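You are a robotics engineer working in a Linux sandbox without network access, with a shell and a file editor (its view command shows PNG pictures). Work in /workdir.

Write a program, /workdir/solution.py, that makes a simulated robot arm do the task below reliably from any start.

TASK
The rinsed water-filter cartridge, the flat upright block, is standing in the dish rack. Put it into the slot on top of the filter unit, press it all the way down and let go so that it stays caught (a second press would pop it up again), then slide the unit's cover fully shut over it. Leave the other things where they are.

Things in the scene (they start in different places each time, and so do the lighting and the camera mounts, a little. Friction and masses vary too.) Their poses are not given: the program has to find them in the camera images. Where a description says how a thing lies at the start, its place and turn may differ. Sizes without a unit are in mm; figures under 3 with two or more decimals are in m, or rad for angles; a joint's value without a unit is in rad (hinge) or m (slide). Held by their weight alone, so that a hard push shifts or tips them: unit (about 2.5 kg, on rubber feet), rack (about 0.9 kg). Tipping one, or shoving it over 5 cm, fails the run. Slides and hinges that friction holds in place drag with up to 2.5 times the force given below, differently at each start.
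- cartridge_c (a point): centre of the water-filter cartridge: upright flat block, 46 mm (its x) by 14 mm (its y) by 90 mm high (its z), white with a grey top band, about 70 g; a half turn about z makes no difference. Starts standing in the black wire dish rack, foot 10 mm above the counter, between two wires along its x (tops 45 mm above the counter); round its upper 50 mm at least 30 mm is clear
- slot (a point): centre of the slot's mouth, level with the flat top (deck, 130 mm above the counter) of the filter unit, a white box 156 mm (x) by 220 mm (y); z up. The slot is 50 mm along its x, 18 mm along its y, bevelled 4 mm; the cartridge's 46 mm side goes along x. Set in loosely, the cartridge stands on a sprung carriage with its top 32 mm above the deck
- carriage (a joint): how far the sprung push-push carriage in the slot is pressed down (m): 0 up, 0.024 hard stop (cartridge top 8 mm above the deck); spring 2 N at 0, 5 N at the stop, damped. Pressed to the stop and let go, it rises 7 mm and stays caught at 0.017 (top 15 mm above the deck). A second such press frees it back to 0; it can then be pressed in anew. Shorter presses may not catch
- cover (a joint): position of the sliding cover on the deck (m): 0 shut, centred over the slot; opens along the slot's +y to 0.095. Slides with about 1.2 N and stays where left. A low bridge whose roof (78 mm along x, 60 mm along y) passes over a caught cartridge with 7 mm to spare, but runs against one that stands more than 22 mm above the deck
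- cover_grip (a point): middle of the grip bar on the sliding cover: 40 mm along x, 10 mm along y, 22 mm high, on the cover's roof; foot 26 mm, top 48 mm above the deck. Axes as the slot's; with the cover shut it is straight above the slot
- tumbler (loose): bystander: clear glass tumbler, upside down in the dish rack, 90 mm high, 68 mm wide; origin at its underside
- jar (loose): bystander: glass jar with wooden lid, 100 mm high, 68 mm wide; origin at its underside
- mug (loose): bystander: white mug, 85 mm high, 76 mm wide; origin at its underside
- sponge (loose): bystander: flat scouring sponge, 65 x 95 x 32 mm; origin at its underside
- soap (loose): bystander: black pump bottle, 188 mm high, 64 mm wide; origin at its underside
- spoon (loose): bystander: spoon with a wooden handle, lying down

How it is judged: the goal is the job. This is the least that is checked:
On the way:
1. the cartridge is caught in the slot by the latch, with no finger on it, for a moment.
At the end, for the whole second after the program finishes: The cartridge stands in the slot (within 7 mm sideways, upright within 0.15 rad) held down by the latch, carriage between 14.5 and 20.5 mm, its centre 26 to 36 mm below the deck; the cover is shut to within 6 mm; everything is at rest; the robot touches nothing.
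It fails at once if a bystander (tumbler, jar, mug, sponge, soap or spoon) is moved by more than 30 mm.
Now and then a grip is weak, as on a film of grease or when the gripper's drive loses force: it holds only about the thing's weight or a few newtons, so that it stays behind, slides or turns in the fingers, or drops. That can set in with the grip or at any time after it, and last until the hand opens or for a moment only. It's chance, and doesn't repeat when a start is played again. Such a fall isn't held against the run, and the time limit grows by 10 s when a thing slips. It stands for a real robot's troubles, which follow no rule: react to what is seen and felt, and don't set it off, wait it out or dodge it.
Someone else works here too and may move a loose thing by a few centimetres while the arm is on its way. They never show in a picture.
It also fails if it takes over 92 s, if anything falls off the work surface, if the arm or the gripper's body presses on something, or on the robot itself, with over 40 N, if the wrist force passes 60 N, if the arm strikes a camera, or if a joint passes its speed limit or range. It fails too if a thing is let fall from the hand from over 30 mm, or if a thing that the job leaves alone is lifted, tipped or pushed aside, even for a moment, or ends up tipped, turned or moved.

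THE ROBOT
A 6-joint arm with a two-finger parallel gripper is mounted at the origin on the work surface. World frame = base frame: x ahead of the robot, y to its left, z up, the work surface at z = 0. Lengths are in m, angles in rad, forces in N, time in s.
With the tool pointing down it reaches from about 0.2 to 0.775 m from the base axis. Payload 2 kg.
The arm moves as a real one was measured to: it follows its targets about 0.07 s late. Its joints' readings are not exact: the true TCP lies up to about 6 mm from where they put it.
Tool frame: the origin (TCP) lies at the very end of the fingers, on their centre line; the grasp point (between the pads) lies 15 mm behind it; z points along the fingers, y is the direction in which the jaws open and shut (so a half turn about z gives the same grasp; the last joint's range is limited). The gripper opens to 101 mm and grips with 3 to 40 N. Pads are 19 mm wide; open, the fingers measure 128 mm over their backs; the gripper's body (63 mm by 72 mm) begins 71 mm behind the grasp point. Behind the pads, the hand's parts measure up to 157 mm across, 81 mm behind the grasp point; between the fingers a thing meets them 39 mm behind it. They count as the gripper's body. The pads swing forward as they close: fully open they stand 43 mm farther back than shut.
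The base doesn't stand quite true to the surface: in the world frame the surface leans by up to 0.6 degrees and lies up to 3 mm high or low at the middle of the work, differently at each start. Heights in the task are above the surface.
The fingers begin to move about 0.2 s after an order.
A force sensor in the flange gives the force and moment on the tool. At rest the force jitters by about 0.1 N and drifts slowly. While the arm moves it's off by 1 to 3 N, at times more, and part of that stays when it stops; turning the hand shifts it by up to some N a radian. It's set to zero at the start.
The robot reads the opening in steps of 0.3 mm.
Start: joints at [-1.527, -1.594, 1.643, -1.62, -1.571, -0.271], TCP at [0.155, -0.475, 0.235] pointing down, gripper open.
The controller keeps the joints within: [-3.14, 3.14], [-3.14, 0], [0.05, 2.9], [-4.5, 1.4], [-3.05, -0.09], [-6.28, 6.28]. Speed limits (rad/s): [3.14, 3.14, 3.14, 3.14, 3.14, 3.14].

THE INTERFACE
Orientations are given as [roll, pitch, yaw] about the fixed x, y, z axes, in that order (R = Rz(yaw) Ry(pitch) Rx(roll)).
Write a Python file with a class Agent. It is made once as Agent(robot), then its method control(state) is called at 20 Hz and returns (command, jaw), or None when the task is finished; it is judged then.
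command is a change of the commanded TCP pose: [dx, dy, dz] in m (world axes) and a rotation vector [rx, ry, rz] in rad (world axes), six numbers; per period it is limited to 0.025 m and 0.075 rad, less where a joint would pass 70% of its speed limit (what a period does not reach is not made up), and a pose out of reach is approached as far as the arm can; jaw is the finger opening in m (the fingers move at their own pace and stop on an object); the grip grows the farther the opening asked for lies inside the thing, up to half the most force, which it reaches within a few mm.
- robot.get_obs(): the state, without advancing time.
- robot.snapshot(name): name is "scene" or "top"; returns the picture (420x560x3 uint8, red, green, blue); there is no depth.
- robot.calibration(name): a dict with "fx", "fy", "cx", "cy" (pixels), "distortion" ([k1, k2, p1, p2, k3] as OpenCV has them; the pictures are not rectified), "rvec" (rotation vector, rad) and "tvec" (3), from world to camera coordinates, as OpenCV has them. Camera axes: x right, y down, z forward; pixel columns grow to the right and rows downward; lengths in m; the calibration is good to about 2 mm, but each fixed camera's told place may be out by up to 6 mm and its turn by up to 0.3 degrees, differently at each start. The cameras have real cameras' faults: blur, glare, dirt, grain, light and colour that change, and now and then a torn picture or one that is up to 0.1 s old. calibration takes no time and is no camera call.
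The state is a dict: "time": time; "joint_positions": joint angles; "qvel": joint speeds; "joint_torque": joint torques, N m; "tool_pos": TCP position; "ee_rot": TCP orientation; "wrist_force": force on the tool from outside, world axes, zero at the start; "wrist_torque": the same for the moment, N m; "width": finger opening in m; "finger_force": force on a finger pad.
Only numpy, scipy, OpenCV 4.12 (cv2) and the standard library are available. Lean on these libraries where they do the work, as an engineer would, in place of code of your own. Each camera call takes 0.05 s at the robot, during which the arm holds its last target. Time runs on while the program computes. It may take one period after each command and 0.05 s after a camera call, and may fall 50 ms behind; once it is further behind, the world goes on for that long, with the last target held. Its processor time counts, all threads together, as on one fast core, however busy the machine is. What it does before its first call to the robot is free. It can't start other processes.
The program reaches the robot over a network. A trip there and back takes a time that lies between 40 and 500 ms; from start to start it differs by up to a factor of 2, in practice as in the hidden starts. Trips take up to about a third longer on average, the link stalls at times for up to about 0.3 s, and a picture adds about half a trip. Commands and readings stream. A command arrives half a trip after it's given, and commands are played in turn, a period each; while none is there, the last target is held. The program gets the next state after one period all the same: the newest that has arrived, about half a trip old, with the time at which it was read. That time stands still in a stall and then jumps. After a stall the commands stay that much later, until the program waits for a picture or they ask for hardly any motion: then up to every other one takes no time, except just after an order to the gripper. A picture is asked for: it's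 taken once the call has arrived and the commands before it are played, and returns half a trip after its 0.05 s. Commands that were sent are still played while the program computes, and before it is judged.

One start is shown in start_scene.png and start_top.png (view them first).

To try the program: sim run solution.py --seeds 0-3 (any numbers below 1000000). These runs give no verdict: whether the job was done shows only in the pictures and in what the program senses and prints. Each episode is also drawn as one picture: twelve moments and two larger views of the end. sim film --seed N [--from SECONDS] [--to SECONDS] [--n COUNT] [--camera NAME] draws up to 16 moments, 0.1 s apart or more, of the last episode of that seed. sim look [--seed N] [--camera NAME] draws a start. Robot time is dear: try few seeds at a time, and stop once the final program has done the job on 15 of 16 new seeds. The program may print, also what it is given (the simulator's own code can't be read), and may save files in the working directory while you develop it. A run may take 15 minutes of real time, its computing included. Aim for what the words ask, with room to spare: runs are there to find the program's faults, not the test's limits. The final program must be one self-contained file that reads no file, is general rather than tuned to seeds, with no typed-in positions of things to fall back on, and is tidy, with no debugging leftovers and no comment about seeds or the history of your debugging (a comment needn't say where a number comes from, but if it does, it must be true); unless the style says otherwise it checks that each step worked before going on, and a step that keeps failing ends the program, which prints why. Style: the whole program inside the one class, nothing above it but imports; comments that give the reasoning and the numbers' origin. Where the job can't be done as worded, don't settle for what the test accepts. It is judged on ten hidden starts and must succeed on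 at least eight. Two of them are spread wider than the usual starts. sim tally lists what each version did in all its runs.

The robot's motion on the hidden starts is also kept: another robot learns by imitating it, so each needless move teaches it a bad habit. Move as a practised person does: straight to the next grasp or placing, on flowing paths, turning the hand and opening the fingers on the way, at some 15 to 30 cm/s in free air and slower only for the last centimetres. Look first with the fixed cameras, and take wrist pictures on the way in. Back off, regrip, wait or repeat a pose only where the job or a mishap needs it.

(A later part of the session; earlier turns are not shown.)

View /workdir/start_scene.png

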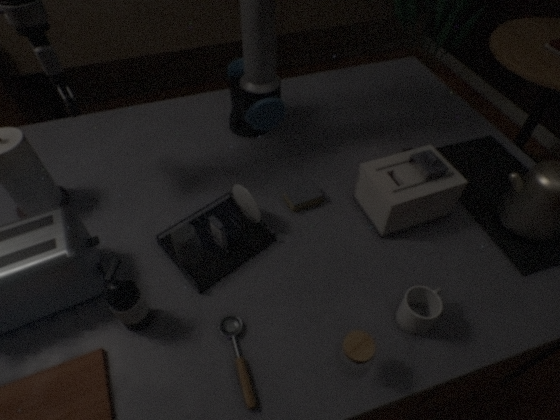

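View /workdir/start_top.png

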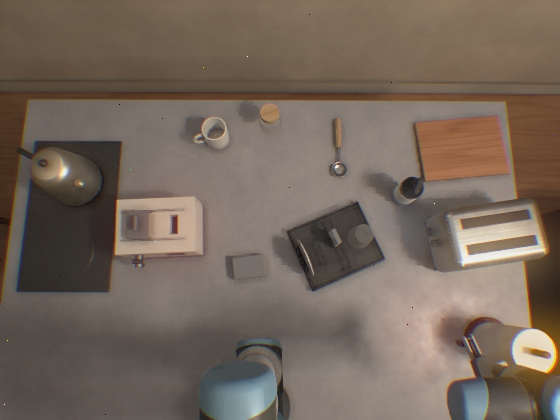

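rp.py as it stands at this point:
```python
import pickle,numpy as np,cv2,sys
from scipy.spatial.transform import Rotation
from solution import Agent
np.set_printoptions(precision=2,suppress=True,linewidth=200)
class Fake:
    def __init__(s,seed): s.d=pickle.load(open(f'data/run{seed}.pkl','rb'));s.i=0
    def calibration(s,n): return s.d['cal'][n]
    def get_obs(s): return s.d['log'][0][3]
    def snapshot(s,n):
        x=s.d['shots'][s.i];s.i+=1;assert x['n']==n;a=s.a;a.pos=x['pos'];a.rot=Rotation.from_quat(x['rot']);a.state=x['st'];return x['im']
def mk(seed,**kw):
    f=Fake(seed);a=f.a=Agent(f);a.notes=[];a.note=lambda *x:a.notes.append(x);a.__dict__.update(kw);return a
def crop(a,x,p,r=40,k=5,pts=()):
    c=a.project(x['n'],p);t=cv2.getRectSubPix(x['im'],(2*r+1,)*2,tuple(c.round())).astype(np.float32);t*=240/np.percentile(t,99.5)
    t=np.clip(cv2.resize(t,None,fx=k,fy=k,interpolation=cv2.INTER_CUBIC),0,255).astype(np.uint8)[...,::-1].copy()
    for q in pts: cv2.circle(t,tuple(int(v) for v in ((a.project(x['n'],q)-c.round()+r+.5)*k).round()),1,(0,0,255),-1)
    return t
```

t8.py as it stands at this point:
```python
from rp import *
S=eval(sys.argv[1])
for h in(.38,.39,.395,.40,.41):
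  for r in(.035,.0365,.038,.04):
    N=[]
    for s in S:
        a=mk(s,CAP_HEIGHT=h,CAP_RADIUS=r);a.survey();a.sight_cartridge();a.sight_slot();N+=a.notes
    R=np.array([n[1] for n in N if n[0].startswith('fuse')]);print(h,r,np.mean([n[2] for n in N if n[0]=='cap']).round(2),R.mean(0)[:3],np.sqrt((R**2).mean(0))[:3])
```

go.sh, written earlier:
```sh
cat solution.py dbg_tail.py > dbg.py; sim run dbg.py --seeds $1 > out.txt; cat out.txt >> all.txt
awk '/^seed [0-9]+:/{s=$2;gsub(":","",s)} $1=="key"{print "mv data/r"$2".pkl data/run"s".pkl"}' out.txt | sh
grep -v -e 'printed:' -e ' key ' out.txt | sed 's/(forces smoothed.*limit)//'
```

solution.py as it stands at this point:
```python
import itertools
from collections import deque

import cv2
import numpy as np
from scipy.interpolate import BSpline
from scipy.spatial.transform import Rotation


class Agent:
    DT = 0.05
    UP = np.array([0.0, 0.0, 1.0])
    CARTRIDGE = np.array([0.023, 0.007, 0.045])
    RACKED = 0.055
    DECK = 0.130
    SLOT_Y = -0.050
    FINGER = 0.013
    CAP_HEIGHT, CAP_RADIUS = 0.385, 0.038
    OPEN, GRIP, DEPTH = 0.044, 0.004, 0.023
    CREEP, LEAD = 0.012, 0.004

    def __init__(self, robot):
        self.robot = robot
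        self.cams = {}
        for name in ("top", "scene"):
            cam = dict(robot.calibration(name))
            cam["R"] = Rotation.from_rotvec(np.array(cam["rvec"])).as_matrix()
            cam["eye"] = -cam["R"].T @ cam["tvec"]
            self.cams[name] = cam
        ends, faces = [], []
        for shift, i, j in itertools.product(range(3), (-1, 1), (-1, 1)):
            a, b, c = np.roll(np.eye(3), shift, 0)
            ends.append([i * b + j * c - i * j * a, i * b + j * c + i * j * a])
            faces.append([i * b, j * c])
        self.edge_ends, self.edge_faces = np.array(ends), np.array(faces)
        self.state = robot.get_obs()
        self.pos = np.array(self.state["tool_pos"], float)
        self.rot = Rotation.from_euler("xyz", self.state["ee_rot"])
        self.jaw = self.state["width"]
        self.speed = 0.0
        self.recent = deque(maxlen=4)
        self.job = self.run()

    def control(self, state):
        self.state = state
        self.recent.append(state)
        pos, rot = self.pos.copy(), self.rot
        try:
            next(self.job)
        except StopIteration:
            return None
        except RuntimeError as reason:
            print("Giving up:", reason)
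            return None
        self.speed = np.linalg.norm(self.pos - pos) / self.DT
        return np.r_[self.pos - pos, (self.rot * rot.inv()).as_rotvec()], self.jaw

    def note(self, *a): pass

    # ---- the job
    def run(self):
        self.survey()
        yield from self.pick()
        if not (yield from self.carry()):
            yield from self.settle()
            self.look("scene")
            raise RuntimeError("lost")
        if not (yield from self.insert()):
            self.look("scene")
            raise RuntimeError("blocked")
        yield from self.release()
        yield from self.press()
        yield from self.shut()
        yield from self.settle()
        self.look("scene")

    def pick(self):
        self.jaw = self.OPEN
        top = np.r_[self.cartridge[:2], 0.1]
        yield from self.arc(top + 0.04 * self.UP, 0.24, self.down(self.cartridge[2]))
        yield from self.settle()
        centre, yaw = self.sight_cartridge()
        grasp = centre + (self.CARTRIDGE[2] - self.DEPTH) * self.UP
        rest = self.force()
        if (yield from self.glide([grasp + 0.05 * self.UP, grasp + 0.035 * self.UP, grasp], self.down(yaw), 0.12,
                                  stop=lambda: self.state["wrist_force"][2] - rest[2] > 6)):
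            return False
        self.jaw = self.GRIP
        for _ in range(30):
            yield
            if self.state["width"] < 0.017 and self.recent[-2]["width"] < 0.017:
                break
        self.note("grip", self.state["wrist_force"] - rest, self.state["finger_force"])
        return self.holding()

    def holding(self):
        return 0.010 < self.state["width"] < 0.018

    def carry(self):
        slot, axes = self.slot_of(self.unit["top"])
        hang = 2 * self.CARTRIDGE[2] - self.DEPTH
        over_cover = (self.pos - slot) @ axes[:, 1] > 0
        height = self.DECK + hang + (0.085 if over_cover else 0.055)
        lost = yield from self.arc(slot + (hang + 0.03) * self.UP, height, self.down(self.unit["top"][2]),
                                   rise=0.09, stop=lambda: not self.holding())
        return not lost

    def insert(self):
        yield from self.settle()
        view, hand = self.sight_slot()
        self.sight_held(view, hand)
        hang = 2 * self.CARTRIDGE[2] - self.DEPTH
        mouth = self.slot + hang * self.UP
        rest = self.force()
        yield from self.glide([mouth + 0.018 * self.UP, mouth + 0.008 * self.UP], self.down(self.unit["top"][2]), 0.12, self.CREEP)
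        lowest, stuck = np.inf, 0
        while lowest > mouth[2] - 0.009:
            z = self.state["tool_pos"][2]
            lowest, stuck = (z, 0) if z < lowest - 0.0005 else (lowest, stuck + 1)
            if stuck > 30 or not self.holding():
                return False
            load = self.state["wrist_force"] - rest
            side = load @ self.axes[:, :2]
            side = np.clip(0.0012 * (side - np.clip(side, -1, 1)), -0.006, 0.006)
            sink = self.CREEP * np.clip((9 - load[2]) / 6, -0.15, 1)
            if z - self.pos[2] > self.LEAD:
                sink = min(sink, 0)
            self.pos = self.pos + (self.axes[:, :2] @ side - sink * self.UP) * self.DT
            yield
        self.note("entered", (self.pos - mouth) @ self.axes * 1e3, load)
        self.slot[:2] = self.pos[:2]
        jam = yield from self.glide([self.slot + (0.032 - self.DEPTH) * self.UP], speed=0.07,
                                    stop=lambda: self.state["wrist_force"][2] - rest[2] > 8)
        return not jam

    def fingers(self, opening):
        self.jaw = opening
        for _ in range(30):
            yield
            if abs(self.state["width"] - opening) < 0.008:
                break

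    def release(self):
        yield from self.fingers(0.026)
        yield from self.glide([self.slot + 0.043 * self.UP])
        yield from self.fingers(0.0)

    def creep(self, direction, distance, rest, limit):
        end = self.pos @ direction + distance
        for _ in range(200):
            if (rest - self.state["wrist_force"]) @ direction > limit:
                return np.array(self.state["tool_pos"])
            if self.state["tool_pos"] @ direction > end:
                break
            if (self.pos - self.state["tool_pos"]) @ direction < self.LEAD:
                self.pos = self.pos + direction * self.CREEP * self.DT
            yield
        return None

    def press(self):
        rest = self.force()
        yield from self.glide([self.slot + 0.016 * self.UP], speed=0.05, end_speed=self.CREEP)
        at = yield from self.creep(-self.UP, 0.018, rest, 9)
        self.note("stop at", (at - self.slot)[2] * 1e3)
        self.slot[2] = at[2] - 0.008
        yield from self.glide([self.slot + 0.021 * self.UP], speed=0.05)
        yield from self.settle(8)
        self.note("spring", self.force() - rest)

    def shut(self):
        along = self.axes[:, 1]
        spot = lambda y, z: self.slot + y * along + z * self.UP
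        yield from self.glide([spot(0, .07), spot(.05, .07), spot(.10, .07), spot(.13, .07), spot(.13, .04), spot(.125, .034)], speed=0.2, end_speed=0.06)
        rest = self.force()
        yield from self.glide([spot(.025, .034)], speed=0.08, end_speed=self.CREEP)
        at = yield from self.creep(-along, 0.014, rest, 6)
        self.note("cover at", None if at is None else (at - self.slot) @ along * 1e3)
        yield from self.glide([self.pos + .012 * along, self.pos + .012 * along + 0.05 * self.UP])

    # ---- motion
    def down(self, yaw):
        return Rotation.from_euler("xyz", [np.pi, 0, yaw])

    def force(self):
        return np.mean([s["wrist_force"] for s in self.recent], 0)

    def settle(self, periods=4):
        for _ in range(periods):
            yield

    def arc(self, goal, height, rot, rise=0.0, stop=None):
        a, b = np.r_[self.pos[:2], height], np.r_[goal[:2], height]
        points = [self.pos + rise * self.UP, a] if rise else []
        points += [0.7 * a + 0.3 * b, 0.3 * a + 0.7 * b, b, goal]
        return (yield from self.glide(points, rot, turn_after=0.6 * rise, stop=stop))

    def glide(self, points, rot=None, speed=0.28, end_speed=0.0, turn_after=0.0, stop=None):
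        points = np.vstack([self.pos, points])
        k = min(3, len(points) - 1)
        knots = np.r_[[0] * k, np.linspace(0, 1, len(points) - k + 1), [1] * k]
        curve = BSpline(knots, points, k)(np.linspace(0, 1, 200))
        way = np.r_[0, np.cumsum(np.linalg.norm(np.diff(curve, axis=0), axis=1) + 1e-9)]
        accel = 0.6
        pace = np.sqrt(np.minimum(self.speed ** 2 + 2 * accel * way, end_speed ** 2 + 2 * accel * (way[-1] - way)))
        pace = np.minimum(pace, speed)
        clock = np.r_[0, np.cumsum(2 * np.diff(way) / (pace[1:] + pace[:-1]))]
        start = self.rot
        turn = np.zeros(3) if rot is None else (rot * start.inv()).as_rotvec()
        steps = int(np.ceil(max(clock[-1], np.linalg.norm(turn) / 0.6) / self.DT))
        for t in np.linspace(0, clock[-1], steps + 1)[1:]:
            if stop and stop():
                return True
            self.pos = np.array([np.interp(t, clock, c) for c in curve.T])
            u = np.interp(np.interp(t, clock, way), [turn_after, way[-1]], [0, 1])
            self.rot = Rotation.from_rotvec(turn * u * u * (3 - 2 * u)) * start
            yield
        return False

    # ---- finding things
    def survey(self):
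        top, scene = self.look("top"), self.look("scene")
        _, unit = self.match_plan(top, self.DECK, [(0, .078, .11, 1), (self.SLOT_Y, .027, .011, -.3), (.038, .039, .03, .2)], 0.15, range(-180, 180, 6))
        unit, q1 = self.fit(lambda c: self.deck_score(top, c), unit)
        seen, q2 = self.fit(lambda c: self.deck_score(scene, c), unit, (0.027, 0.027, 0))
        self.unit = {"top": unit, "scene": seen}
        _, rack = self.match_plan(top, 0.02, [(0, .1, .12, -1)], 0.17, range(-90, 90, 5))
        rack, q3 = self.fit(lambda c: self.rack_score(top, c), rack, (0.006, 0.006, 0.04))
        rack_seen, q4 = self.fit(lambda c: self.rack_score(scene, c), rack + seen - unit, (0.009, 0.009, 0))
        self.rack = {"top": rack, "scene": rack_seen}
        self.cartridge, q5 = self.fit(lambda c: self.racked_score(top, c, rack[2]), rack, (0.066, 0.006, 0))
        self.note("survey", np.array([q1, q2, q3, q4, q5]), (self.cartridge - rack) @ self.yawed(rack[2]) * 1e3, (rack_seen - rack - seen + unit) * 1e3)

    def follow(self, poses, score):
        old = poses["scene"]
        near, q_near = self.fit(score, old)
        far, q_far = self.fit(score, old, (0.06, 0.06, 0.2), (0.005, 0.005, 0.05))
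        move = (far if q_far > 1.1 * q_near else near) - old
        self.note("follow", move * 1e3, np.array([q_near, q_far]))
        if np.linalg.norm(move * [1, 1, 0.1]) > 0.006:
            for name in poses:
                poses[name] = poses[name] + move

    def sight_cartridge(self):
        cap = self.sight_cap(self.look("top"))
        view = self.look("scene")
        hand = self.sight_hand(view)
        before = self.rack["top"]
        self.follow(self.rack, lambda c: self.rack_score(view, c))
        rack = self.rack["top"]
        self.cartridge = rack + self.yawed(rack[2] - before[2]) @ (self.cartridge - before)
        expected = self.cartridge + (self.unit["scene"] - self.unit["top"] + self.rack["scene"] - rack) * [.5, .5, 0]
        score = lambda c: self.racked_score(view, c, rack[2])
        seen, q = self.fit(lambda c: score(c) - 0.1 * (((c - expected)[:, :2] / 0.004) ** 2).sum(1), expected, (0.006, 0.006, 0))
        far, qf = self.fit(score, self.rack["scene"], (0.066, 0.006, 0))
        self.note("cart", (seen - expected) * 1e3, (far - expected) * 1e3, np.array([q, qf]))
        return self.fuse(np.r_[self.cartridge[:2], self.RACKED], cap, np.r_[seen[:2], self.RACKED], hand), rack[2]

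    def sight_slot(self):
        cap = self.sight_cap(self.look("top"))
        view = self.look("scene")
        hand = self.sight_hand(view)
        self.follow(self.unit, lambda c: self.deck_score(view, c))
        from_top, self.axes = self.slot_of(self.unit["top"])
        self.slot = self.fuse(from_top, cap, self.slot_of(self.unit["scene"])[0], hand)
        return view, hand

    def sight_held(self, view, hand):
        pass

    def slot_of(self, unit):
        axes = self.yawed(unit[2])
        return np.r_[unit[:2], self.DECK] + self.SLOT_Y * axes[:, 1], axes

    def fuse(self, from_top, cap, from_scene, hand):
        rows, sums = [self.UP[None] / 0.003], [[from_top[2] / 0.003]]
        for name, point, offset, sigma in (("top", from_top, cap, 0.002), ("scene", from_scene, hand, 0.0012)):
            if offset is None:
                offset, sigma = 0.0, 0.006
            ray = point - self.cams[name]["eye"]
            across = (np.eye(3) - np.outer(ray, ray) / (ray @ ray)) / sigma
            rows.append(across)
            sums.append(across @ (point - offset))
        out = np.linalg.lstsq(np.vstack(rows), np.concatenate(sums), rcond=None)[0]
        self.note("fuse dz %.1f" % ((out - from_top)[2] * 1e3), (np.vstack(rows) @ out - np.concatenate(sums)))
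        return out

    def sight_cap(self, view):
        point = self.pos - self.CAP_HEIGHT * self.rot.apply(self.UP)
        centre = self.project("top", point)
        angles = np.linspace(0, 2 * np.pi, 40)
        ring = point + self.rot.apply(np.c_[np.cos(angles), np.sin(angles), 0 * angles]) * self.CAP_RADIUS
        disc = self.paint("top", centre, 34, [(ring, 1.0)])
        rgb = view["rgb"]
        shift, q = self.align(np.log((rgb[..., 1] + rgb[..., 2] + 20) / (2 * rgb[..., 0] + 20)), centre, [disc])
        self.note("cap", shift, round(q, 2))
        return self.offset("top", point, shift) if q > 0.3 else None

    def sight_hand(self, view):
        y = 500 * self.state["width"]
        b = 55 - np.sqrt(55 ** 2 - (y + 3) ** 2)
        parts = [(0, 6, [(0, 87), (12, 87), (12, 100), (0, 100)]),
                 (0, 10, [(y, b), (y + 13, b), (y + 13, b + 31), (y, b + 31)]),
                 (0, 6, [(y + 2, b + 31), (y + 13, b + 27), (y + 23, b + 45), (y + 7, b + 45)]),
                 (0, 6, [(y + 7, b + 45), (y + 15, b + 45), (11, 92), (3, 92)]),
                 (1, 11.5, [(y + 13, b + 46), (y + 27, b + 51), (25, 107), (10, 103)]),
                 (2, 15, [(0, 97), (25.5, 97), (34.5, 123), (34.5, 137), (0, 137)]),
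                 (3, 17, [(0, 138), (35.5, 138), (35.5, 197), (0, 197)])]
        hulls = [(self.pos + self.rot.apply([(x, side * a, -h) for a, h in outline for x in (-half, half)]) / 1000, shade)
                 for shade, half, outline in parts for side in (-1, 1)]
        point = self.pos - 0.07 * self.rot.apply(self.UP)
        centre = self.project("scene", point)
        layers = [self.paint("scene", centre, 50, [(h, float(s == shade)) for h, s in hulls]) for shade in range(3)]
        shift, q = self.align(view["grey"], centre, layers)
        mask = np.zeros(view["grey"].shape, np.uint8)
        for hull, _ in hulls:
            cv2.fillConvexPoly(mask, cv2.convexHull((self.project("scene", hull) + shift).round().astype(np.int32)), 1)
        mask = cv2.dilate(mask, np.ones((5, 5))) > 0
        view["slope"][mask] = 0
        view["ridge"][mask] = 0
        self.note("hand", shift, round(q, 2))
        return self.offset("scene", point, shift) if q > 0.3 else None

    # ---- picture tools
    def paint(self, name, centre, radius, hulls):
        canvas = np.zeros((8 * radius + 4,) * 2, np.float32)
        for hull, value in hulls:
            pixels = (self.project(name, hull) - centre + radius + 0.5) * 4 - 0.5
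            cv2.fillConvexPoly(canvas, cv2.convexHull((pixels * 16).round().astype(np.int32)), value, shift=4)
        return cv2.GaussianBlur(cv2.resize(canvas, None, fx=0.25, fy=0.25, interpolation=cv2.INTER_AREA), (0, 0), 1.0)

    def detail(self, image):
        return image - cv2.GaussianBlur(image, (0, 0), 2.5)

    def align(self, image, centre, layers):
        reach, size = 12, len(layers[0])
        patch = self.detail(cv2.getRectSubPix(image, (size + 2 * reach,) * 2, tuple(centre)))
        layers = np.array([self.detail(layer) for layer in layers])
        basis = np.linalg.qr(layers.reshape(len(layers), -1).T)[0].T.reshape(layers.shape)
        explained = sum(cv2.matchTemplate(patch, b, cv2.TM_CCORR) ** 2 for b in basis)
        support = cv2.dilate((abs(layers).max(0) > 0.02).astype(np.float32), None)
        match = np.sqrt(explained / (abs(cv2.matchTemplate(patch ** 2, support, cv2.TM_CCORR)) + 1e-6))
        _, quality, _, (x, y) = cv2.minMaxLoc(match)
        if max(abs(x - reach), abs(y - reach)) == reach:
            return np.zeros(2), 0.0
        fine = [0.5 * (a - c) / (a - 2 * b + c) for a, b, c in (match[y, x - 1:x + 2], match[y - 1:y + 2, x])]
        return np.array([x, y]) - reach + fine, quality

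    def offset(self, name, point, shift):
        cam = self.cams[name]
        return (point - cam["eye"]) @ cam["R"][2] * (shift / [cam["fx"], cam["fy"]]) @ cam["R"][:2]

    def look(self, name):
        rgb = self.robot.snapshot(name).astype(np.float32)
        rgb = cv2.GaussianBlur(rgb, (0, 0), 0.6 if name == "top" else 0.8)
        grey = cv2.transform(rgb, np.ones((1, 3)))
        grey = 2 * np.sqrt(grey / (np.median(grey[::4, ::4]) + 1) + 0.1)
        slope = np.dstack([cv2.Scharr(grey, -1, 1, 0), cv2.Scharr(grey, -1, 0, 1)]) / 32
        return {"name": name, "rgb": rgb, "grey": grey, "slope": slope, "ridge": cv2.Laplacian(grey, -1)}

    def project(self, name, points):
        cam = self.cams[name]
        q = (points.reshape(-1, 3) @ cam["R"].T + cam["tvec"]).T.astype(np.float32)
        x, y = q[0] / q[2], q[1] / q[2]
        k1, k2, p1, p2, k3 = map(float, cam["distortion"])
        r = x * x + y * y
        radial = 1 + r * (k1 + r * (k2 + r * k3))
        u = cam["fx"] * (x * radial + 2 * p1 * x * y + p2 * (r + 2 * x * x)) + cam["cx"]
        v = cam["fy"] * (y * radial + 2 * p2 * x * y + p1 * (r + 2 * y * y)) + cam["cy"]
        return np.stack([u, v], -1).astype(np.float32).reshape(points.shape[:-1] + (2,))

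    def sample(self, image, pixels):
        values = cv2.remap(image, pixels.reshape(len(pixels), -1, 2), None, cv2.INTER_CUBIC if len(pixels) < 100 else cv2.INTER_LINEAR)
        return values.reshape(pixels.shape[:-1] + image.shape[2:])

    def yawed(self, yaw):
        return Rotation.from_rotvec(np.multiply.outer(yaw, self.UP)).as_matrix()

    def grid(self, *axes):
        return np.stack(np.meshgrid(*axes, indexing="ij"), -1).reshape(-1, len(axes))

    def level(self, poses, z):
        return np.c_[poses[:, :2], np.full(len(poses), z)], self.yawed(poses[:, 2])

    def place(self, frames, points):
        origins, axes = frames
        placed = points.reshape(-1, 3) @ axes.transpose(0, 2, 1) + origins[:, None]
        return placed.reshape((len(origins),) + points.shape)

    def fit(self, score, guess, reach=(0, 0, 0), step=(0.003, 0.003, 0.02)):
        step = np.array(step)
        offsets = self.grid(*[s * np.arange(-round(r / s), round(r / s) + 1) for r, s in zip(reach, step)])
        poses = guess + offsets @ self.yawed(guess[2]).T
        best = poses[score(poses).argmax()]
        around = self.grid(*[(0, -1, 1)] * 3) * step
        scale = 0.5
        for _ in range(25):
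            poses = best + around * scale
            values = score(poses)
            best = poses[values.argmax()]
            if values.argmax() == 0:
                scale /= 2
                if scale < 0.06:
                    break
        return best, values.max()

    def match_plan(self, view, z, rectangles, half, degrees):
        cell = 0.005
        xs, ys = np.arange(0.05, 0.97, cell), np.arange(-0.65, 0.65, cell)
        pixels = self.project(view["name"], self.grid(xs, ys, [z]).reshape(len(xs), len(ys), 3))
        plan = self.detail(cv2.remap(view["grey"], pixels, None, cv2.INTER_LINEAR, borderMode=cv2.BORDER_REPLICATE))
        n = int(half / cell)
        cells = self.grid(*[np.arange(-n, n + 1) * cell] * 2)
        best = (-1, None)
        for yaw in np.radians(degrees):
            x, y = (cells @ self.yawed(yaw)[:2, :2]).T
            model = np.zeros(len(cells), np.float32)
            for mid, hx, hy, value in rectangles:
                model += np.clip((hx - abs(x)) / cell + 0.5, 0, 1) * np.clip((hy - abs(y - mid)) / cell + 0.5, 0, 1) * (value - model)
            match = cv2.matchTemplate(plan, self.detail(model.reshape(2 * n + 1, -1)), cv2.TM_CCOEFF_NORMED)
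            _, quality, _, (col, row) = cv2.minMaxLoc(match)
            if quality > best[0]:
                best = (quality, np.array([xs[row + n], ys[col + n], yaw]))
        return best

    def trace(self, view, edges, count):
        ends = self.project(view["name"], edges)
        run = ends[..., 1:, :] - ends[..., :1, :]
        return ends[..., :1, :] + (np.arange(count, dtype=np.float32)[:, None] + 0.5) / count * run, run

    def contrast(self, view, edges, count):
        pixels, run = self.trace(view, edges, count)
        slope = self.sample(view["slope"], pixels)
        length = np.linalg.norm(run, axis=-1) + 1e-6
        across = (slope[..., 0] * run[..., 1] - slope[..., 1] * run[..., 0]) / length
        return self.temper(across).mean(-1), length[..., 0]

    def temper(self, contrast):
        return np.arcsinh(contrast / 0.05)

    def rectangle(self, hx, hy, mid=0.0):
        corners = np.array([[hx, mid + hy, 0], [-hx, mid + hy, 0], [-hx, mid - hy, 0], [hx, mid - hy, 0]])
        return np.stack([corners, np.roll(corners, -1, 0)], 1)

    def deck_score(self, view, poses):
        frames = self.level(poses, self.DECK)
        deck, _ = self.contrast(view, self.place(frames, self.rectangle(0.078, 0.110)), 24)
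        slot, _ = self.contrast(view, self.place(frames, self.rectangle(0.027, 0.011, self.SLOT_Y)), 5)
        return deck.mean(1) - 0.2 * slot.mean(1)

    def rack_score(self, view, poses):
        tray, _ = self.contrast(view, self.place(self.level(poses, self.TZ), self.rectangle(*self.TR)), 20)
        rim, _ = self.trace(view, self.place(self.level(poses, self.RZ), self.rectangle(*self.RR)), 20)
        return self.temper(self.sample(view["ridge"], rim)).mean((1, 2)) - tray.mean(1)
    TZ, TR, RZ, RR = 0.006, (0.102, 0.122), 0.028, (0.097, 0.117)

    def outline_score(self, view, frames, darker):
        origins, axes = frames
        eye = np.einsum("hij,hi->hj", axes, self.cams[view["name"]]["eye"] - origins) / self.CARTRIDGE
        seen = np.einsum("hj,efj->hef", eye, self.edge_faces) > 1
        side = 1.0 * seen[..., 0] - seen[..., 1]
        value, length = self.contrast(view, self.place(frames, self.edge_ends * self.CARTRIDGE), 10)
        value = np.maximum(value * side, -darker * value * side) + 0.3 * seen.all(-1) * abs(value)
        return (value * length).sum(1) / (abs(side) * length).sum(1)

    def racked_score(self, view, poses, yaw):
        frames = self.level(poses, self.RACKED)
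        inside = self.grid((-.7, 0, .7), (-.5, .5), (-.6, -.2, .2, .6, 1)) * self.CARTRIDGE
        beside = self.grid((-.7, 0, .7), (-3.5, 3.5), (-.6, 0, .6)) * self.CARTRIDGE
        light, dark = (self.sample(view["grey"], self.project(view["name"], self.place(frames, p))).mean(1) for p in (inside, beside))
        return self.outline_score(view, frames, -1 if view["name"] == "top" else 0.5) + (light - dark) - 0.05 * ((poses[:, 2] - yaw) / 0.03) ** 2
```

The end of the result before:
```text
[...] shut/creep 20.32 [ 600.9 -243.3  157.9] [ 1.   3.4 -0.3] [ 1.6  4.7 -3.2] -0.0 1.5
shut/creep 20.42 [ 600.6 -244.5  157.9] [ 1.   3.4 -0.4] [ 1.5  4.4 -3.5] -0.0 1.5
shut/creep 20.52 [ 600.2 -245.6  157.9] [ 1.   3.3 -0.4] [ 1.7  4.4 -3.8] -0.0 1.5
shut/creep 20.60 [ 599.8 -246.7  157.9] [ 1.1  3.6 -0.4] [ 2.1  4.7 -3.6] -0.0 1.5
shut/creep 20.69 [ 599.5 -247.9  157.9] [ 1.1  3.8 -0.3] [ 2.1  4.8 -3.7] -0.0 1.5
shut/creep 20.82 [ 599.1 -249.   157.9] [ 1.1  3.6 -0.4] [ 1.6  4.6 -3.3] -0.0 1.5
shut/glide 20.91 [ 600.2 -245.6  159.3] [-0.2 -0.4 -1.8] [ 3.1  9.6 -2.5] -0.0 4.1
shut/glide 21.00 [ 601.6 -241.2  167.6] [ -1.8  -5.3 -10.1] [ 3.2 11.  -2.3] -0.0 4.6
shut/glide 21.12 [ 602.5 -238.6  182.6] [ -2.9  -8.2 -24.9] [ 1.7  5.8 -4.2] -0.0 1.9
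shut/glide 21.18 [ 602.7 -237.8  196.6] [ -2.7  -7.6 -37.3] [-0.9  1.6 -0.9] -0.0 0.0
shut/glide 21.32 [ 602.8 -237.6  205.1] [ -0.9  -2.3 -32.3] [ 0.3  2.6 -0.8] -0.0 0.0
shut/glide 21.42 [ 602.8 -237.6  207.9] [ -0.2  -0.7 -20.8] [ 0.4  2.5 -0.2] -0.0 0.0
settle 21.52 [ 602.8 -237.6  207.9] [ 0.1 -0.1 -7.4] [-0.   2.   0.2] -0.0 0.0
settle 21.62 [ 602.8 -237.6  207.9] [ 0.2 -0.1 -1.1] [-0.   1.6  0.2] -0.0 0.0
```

```bash
cd /workdir; python3 - <<'E'
t=open('solution.py').read()
t=t.replace("CAP_HEIGHT, CAP_RADIUS = 0.385, 0.038","CAP = ((0.360, 0.039), (0.380, 0.036))")
t=t.replace("self.pos - self.CAP_HEIGHT * self","self.pos - self.CAP[0][0] * self")
t=t.replace("        ring = point + self.rot.apply(np.c_[np.cos(angles), np.sin(angles), 0 * angles]) * self.CAP_RADIUS\n","        ring = self.pos + self.rot.apply([(r * np.cos(a), r * np.sin(a), -h) for h, r in self.CAP for a in angles])\n")
open('solution.py','w').write(t)
E
cat > t8.py <<'E'
from rp import *
S=eval(sys.argv[1]);C=[]
for s in S:
    a=mk(s);a.survey();f=a.fuse;sc=a.sight_cap;cur=[]
    a.sight_cap=lambda v,a=a,sc=sc:(C.append([a,sc,v,a.pos,a.rot]),sc(v))[1]
    a.fuse=lambda *x,f=f:(C[-1].extend([f,x]),f(*x))[1]
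    a.sight_cartridge();a.sight_slot()
O=[]
for h in(.35,.355,.36,.365):
 for dh in(.012,.016,.02,.024):
  for r,r2 in((.038,.038),(.0385,.036),(.039,.034),(.04,.037)):
    N=[]
    for a,sc,v,p,R,f,x in C:
        a.pos=p;a.rot=R;a.notes=[];a.CAP=((h,r),(h+dh,r2));f(x[0],sc(v),*x[2:]);N+=a.notes
    R=np.array([n[1] for n in N if n[0].startswith('fuse')]);O.append([h*1e3,dh*1e3,r*1e3,r2*1e3,np.mean([n[2] for n in N if n[0]=='cap'])*100,*R.mean(0)[:3],*np.sqrt((R**2).mean(0))[:3]])
O=np.array(O);print(O[np.argsort(-O[:,4])[:14]])
E
python3 t8.py 2,3,4,5; cat > t9.py <<'E'
from rp import *
for s in eval(sys.argv[1]):
    a=mk(s);a.survey();A=a.yawed(a.unit['top'][2]);L=[x[3] for x in a.robot.d['log'] if x[0]=='insert']
    F=np.array([x['wrist_force'] for x in L])@A;T=np.array([x['wrist_torque'] for x in L])@A
    i=np.argmax(F[:,2]-F[0,2]>5);F-=F[max(0,i-7):i-1].mean(0);T-=T[max(0,i-7):i-1].mean(0)
    print(np.c_[F,T*10,(-T[:,1]-.3*F[:,0])/F[:,2]*1e3,(T[:,0]-.3*F[:,1])/F[:,2]*1e3][i::3])
E
python3 t9.py 4,5
```

```text
[[355.    20.    38.5   36.    66.38  -1.     0.69  -0.03   1.15   0.8    0.44]
 [365.    20.    38.5   36.    66.38  -0.51   0.21  -0.11   0.69   0.58   1.18]
 [355.    16.    38.    38.    66.25  -0.91   0.62  -0.02   1.07   0.74   0.44]
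 [355.    24.    38.5   36.    66.12  -0.9    0.58  -0.06   1.06   0.74   0.54]
 [350.    16.    40.    37.    65.88  -1.39   1.09   0.1    1.57   1.16   0.79]
 [360.    20.    38.5   36.    65.75  -0.76   0.46  -0.04   0.92   0.66   0.74]
 [365.    16.    38.5   36.    65.75  -0.61   0.31  -0.08   0.77   0.57   0.97]
 [360.    16.    38.    38.    65.62  -0.68   0.38  -0.08   0.84   0.6    0.81]
 [360.    24.    39.    34.    65.62  -0.84   0.52  -0.05   0.99   0.69   0.69]
 [350.    24.    38.5   36.    65.5   -1.15   0.82  -0.04   1.31   0.91   0.48]
 [365.    12.    38.    38.    65.5   -0.52   0.24  -0.06   0.69   0.54   1.07]
 [350.    20.    38.5   36.    65.38  -1.24   0.92  -0.01   1.41   0.99   0.63]
 [350.    16.    38.    38.    65.38  -1.16   0.86   0.02   1.32   0.94   0.49]
 [365.    20.    39.    34.    65.25  -0.68   0.38  -0.05   0.84   0.61   0.89]]
[[  0.89   0.46   6.     1.25  -2.1   -0.23  -9.38  -2.24]
 [  2.86   1.03  15.96   1.8   -7.69  -0.31  -5.61  -8.04]
 [  3.64   1.19  16.99   1.66  -9.32  -0.03  -9.35 -11.3 ]
 [  2.89   0.86  14.99   0.92  -7.39   0.01  -8.62 -11.01]
 [  1.97   0.6   13.31   0.15  -4.77  -0.08  -8.56 -12.37]
 [  1.47   0.74  11.52  -0.54  -3.08  -0.13 -11.39 -23.98]
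 [  1.41   0.77   9.99  -0.92  -2.69   0.03 -15.49 -32.17]
 [  1.56   0.35   8.49  -1.27  -2.71   0.01 -23.42 -27.37]
 [  1.27   0.18   7.07  -1.81  -2.68   0.03 -16.05 -33.32]
 [  1.48   0.34   6.26  -1.84  -2.78   0.27 -26.62 -45.75]
 [  1.8    0.79   7.34  -1.45  -3.27   0.12 -29.21 -52.1 ]
 [  1.99   0.64  10.38  -0.53  -3.53  -0.17 -23.57 -23.45]]
[[  0.88  -0.82   9.89  -2.8   -1.3    0.15 -13.46  -3.35]
 [ -0.83  -1.31  25.18  -5.4    4.03   0.27  -6.1   -5.85]
 [ -0.95  -1.65  24.4   -4.63   4.28   0.26  -5.84   1.27]
 [ -0.34  -0.33  21.01  -1.05   2.49   0.15  -6.96  -0.32]
 [  0.25   0.37  18.21   2.19   0.67   0.04  -7.89   5.93]
 [  0.26   1.18  15.74   4.37  -0.21   0.03  -3.55   5.24]
 [  0.79   1.47  13.39   5.42  -1.08   0.17  -9.58   7.6 ]
 [  0.97   1.89  11.05   6.63  -1.97  -0.06  -8.38   8.75]
 [  1.08   2.41   8.83   7.52  -2.55  -0.09  -7.7    3.39]
 [  1.21   2.35   7.51   7.49  -2.55  -0.18 -14.26   5.93]
 [  1.04   2.1    6.02   6.85  -2.01  -0.36 -18.73   9.29]
 [  0.41   1.79   9.65   5.52  -0.16  -0.27 -11.03   1.54]]
```

```bash
cd /workdir; python3 - <<'E'
t=open('solution.py').read()
t=t.replace("CAP = ((0.360, 0.039), (0.380, 0.036))","CAP = ((0.356, 0.0385), (0.376, 0.036))")
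a=t.index("        mouth = self.slot + hang");b=t.index("    def fingers")
t=t[:a]+'''        mouth = self.slot + hang * self.UP
        rest = self.force()
        yield from self.glide([mouth + 0.018 * self.UP, mouth + 0.008 * self.UP], self.down(self.unit["top"][2]), 0.12, self.CREEP)
        for dx, dy in ((0, 0), (1, 0), (-1, 0), (0, 1), (0, -1), (1, 1), (1, -1), (-1, -1), (-1, 1)):
            if dx or dy:
                goal = np.r_[(mouth + self.axes @ [0.006 * dx, 0.005 * dy, 0])[:2], self.state["tool_pos"][2] + 0.003]
                yield from self.glide([np.r_[self.pos[:2], goal[2] + 0.002], goal], speed=0.04)
                yield from self.settle(6)
            if (yield from self.enter(mouth, rest)):
                break
            self.note("blocked", dx, dy, (self.state["tool_pos"] - mouth) @ self.axes * 1e3)
        else:
            return False
        self.note("entered", (self.pos - mouth) @ self.axes * 1e3)
        yield from self.probe(mouth)
        self.slot[:2] = self.pos[:2]
        jam = yield from self.glide([self.slot + (0.032 - self.DEPTH) * self.UP], speed=0.07,
                                    stop=lambda: self.state["wrist_force"][2] - rest[2] > 8)
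        return not jam

    def enter(self, mouth, rest):
        lowest, stuck = np.inf, 0
        while lowest > mouth[2] - 0.009:
            z = self.state["tool_pos"][2]
            lowest, stuck = (z, 0) if z < lowest - 0.0005 else (lowest, stuck + 1)
            if stuck > 22 or not self.holding():
                return False
            load = self.state["wrist_force"] - rest
            side = load @ self.axes[:, :2]
            side = np.clip(0.0006 * (side - np.clip(side, -1, 1)), -0.004, 0.004)
            sink = self.CREEP * np.clip((9 - load[2]) / 6, -0.1, 1)
            if z - self.pos[2] > self.LEAD:
                sink = min(sink, 0)
            self.pos = self.pos + (self.axes[:, :2] @ side - sink * self.UP) * self.DT
            yield
        return True

'''+t[b:]
t=t.replace("self.creep(-self.UP, 0.018,","self.creep(-self.UP, 0.024,")
open('solution.py','w').write(t)
E
cat >> dbg_tail.py <<'E'
    def probe(s,mouth):
        c=[];s.CREEP=.005
        for ax in(0,1):
            w=[];p=s.pos.copy()
            for sg in(1,-1):
                yield from s.settle(6)
                at=yield from s.creep(sg*s.axes[:,ax],.007,s.force(),1.5)
                w.append(np.nan if at is None else (at-mouth)@s.axes[:,ax]*1e3);yield from s.glide([p])
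            c+=[np.mean(w),w[0]-w[1]]
        s.note('TRUE x,gap,y,gap',np.array(c));s.CREEP=.012
E
sh go.sh 4-13 | grep -v drawn
```

```text
seed 4: ran (29.51 s, 0.07 s of it while the program computed)
  peaks : {'wrist_N': 26.28, 'joint_speed': 0.21}
    0.0 survey [2.85 2.34 2.79 2.14 2.7 ] [5.2  3.25 0.  ] [ 1.02  1.28 -5.  ]
    4.0 cap [-0.24  1.18] 0.71
    4.0 hand [ 0.57 -4.04] 0.66
    4.0 follow [ 0.38  1.5  12.5 ] [2.17 2.17]
    4.0 cart [-0.19  1.5  -2.5 ] [-0.29  1.66  0.  ] [2.04 2.05]
    4.0 fuse dz -2.5 [-0.83  0.37 -0.84 -0.02 -0.22  0.5   0.34]
    6.1 grip [0.27 0.8  1.21] 18.150666654109955
    9.0 cap [-0.73  1.94] 0.76
    9.0 hand [-1.14 -3.89] 0.75
    9.0 follow [-0.38 -0.38  1.25] [2.51 2.51]
    9.0 fuse dz -2.1 [-0.69  0.51  0.76 -0.07 -0.31 -0.46  0.32]
    12.2 blocked 0 0 [ 0.88 -0.24  0.54]
    14.1 entered [  5.96   0.   -12.66]
    18.8 TRUE x,gap,y,gap [ 4.13  4.17 -0.34  4.02]
    22.7 stop at 9.61068795578554
    23.5 spring [-0.05 -0.19  0.6 ]
    27.1 cover at 17.681702059202827
seed 5: ran (27.07 s, 0.07 s of it while the program computed)
  peaks : {'wrist_N': 37.86, 'joint_speed': 0.27}
    0.0 survey [2.37 3.   3.17 2.94 3.07] [31.28 -2.06 -2.5 ] [ 10.1   -4.62 -12.5 ]
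    3.3 cap [ 0.2  -0.21] 0.74
    3.3 hand [-1.15 -0.88] 0.55
    3.3 follow [-0.56 -0.56 20.  ] [2.67 2.67]
    3.3 cart [1.44 0.62 2.5 ] [2.43 0.75 2.5 ] [3.04 3.07]
    3.3 fuse dz -3.8 [-1.28  1.    0.07  0.22 -0.6  -0.04  0.38]
    5.3 grip [0.35 1.33 0.11] 17.564570903778076
    8.3 cap [-1.35  0.46] 0.55
    8.3 hand [ 0.41 -1.76] 0.77
    8.3 follow [-0.19  0.    3.75] [2.78 2.78]
    8.3 fuse dz -1.1 [-0.37  0.07 -0.39 -0.09 -0.04  0.23  0.2 ]
    11.2 entered [  0.03  -0.   -13.  ]
    15.8 TRUE x,gap,y,gap [-0.01  4.4  -0.12  3.83]
    20.1 stop at 6.639776411109743
    20.9 spring [-0.43 -0.22  0.94]
    24.6 cover at 17.779269193698152
seed 6: ran (28.96 s, 0.06 s of it while the program computed)
  peaks : {'wrist_N': 35.1, 'joint_speed': 0.29}
    0.0 survey [2.53 2.15 3.12 2.48 2.67] [-21.73   1.32  -2.5 ] [-0.19  1.5   3.75]
    4.3 cap [-1.19  2.17] 0.62
    4.3 hand [ 1.4  -1.58] 0.8
    4.3 follow [  0.38   0.19 -10.  ] [2.19 2.19]
    4.3 cart [ 0.   -1.12 -2.5 ] [ 0.1 -1.6 -2.5] [1.11 1.12]
    4.3 fuse dz -0.9 [-0.3   0.02 -0.46 -0.13 -0.01  0.28  0.19]
    6.6 grip [-0.17 -0.52  1.38] 18.784030973911285
    9.6 cap [-0.22  1.12] 0.65
    9.6 hand [ 0.12 -1.4 ] 0.85
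    9.6 follow [-0.19  0.   -1.25] [2.06 2.06]
    9.6 fuse dz -1.7 [-0.56  0.52  0.8  -0.04 -0.31 -0.48  0.25]
    13.0 entered [ -0.04   0.   -13.  ]
    17.3 TRUE x,gap,y,gap [0.93 3.94 1.19 2.4 ]
    21.8 stop at 8.669241619470359
    22.6 spring [-0.7   0.69 -0.53]
    26.4 cover at 18.65054757958412
seed 7: ran (26.72 s, 0.07 s of it while the program computed)
  peaks : {'wrist_N': 28.47, 'joint_speed': 0.22}
    0.0 survey [2.74 2.48 3.91 2.63 3.05] [ 0.47 -0.69 -6.25] [  4.04  -1.91 -21.25]
    3.3 cap [-0.14  0.87] 0.91
    3.3 hand [ 0.71 -2.68] 0.7
    3.3 follow [0.38 0.56 2.5 ] [2.48 2.47]
    3.3 cart [ -0.19  -1.13 -13.75] [ -0.01  -1.24 -13.75] [3.4  3.41]
    3.3 fuse dz -1.2 [-0.39  0.46  0.65  0.07 -0.27 -0.39  0.11]
    5.3 grip [ 0.04 -0.14  2.28] 18.38692992925644
    7.7 cap [-1.56  1.14] 0.56
    7.7 hand [ 1.29 -3.  ] 0.44
    7.7 follow [  0.75   0.   -10.  ] [2.14 2.14]
    7.7 fuse dz 0.6 [ 0.21  0.22  0.76  0.26 -0.13 -0.46 -0.24]
    10.6 entered [ -0.05  -0.01 -13.  ]
    15.4 TRUE x,gap,y,gap [2.44 4.   0.14 4.44]
    19.8 stop at 6.945652962798615
    20.6 spring [-0.6  -0.34  0.44]
    24.2 cover at 18.060814528333562
seed 8: ran (29.18 s, 0.06 s of it while the program computed)
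  peaks : {'wrist_N': 32.48, 'joint_speed': 0.26}
    0.0 survey [2.91 2.8  3.47 2.5  2.94] [0.93 2.93 3.75] [  3.1   -6.11 -11.25]
    4.3 cap [ 1.24 -0.92] 0.63
    4.3 hand [1.46 1.75] 0.71
    4.3 follow [0.19 0.38 6.25] [2.56 2.56]
    4.3 cart [-1.62 -2.86 -8.75] [-2.17 -3.08 -8.75] [2.6  2.68]
    4.3 fuse dz -2.7 [-0.91 -0.14 -1.95 -0.4   0.08  1.17  0.6 ]
    6.7 grip [ 0.33 -0.3   2.32] 18.292232751846313
    9.7 cap [ 2.64 -1.58] 0.75
    9.7 hand [0.44 0.86] 0.79
    9.7 follow [ 0.38 -0.19  0.  ] [2.52 2.52]
    9.7 fuse dz -4.9 [-1.62  0.95 -0.8   0.33 -0.57  0.48  0.45]
    13.1 entered [  0.     0.08 -13.6 ]
    17.2 TRUE x,gap,y,gap [1.19 3.74 1.45 2.34]
    21.9 stop at 8.551918586103296
    22.7 spring [ 0.39 -0.89  0.3 ]
    26.6 cover at 18.90528016689383
seed 9: ran (33.82 s, 0.05 s of it while the program computed)
  peaks : {'wrist_N': 29.2, 'joint_speed': 0.22}
    0.0 survey [2.11 2.92 3.48 2.73 3.28] [ -1.81   0.67 -10.  ] [ 1.59 -4.54  2.5 ]
    3.3 cap [-1.21 -4.08] 0.7
    3.3 hand [ 0.78 -2.72] 0.71
    3.3 follow [ 0.56  0.94 -1.25] [2.45 2.45]
    3.3 cart [-0.45  2.77 16.25] [-0.93  2.98 15.  ] [2.61 2.66]
    3.3 fuse dz -2.8 [-0.93  0.78  0.55  0.08 -0.47 -0.33  0.32]
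    5.4 grip [-1.52 -0.57  6.83] 8.406050652265549
    8.2 cap [-3.3  -4.99] 0.71
    8.2 hand [ 1.12 -4.46] 0.55
    8.2 follow [-0.38 -0.19  5.  ] [2.61 2.61]
    8.2 fuse dz -5.0 [-1.66  1.49  0.74  0.58 -0.9  -0.45  0.31]
    11.8 blocked 0 0 [-0.12 -0.16 -0.59]
    14.3 blocked 1 0 [ 5.11 -0.15 -0.34]
    17.0 blocked -1 0 [-4.17 -0.15 -0.93]
    19.5 blocked 0 1 [-0.44  4.65 -0.46]
    22.0 blocked 0 -1 [-0.58 -5.06 -0.27]
    24.7 blocked 1 1 [ 5.1   4.79 -0.49]
    27.1 blocked 1 -1 [ 4.61 -5.01 -0.51]
    29.6 blocked -1 -1 [-6.66 -5.01 -0.43]
    32.1 blocked -1 1 [-6.55  4.73 -0.6 ]
    Giving up: blocked
seed 10: ran (28.11 s, 0.06 s of it while the program computed)
  peaks : {'wrist_N': 26.31, 'joint_speed': 0.35}
    0.0 survey [2.73 2.85 3.12 1.95 2.77] [30.36  4.42 -3.75] [ 1.5  -1.93  1.25]
    4.1 cap [ 0.39 -0.75] 0.75
    4.1 hand [ 3.28 -1.49] 0.81
    4.1 follow [0.94 0.75 5.  ] [2.13 2.13]
    4.1 cart [-2.88  0.1   8.75] [-78.14  47.79  -1.25] [0.46 1.34]
    4.1 fuse dz -2.8 [-0.92  0.25 -1.38 -0.11 -0.15  0.83  0.44]
    6.3 grip [-1.05 -0.78  0.48] 18.76677632331848
    9.1 cap [ 1.78 -1.03] 0.63
    9.1 hand [ 1.93 -1.86] 0.77
    9.1 follow [0.   0.   1.25] [2.43 2.43]
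    9.1 fuse dz -4.5 [-1.51  1.06 -0.51  0.36 -0.64  0.31  0.39]
    12.3 entered [  0.    0.  -13.6]
    17.0 TRUE x,gap,y,gap [0.82 3.81 0.54 3.62]
    21.1 stop at 8.233022856959899
    21.9 spring [ 0.83 -0.13  0.03]
    25.5 cover at 17.65879807694718
seed 11: ran (27.92 s, 0.07 s of it while the program computed)
  peaks : {'wrist_N': 36.65, 'joint_speed': 0.33}
    0.0 survey [1.74 2.01 2.15 2.77 2.29] [ 7.59  1.49 -3.75] [ 3.65  0.59 -8.75]
    4.1 cap [-1.09  2.55] 0.68
    4.1 hand [-1.18 -1.96] 0.75
    4.1 follow [ 0.  0. 15.] [3.08 3.08]
    4.1 cart [-0.5  -1.64  8.75] [-6.08  2.11  8.75] [2.25 2.3 ]
    4.1 fuse dz -5.0 [-1.68  1.12 -0.53  0.14 -0.67  0.32  0.59]
    6.4 grip [ 0.39 -0.27  1.73] 17.51301884651184
    9.3 cap [0.38 1.9 ] 0.55
    9.3 hand [-2.39 -1.79] 0.71
    9.3 follow [-0.19 -0.19  0.  ] [2.78 2.78]
    9.3 fuse dz -5.0 [-1.68  1.09 -0.03  0.12 -0.66  0.02  0.6 ]
    12.5 entered [  0.    0.  -13.6]
    16.4 TRUE x,gap,y,gap [2.2  4.   2.28 0.5 ]
    20.8 stop at 6.8114960931255215
    21.7 spring [-0.76  0.02  0.1 ]
    25.4 cover at 18.17853202909282
seed 12: ran (26.77 s)
  peaks : {'wrist_N': 36.73, 'joint_speed': 0.26}
    0.0 survey [2.63 2.16 3.87 2.32 2.47] [22.97 -3.62  0.  ] [ -0.4    3.16 -23.75]
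    3.2 cap [-0.87 -0.24] 0.77
    3.2 hand [0.81 0.75] 0.64
    3.2 follow [-0.19  0.38  6.25] [1.93 1.93]
    3.2 cart [ -2.42   2.03 -15.  ] [ -5.23   2.35 -15.  ] [2.5  2.61]
    3.2 fuse dz -1.6 [-0.53  0.24 -0.94  0.17 -0.15  0.56  0.11]
    5.3 grip [-0.39  1.87  3.15] 17.296990156173706
    7.8 cap [-0.91  0.4 ] 0.52
    7.8 hand [1.05 0.78] 0.79
    7.8 follow [ 0.   -0.19  0.  ] [1.93 1.93]
    7.8 fuse dz -2.9 [-0.96 -0.04 -2.   -0.31  0.03  1.2   0.57]
    10.8 entered [ -0.   -0.  -13.6]
    15.5 TRUE x,gap,y,gap [ 0.01  4.23 -0.32  3.48]
    19.8 stop at 6.967573311787017
    20.7 spring [ 0.22  1.11 -0.2 ]
    24.3 cover at 18.55454779444182
seed 13: ran (29.65 s, 0.05 s of it while the program computed)
  peaks : {'wrist_N': 31.63, 'joint_speed': 0.24}; upsets: ['unit was moved 32 mm at 9.6 s']
    0.0 survey [2.52 2.61 2.51 2.94 1.38] [-2.67  3.49  8.75] [3.83 0.41 5.  ]
    4.4 cap [-4.12 -1.9 ] 0.54
    4.4 hand [ 0.93 -2.03] 0.74
    4.4 follow [ 0.    0.   -6.25] [2.68 2.68]
    4.4 cart [-3.21 -4.07 -5.  ] [-4.02 -4.49 -3.75] [1.76 1.94]
    4.4 fuse dz -1.1 [-0.36  0.05 -0.54 -0.11 -0.03  0.32  0.21]
    6.8 grip [-0.49  1.05  2.45] 18.297961950302124
    9.8 cap [-0.5  -3.76] 0.62
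    9.8 hand [ 0.31 -3.34] 0.74
    9.8 follow [-17.1  -26.72   0.  ] [-0.01  2.37]
    9.8 fuse dz -4.5 [-1.5   0.97 -0.67  0.36 -0.58  0.4   0.38]
    13.4 entered [ -0.     0.02 -13.6 ]
    17.2 TRUE x,gap,y,gap [2.44 3.99 1.31 2.46]
    22.2 stop at 7.219014397715773
    23.0 spring [-0.12 -0.14  0.16]
    27.0 cover at 18.42294830760601
10 run
```

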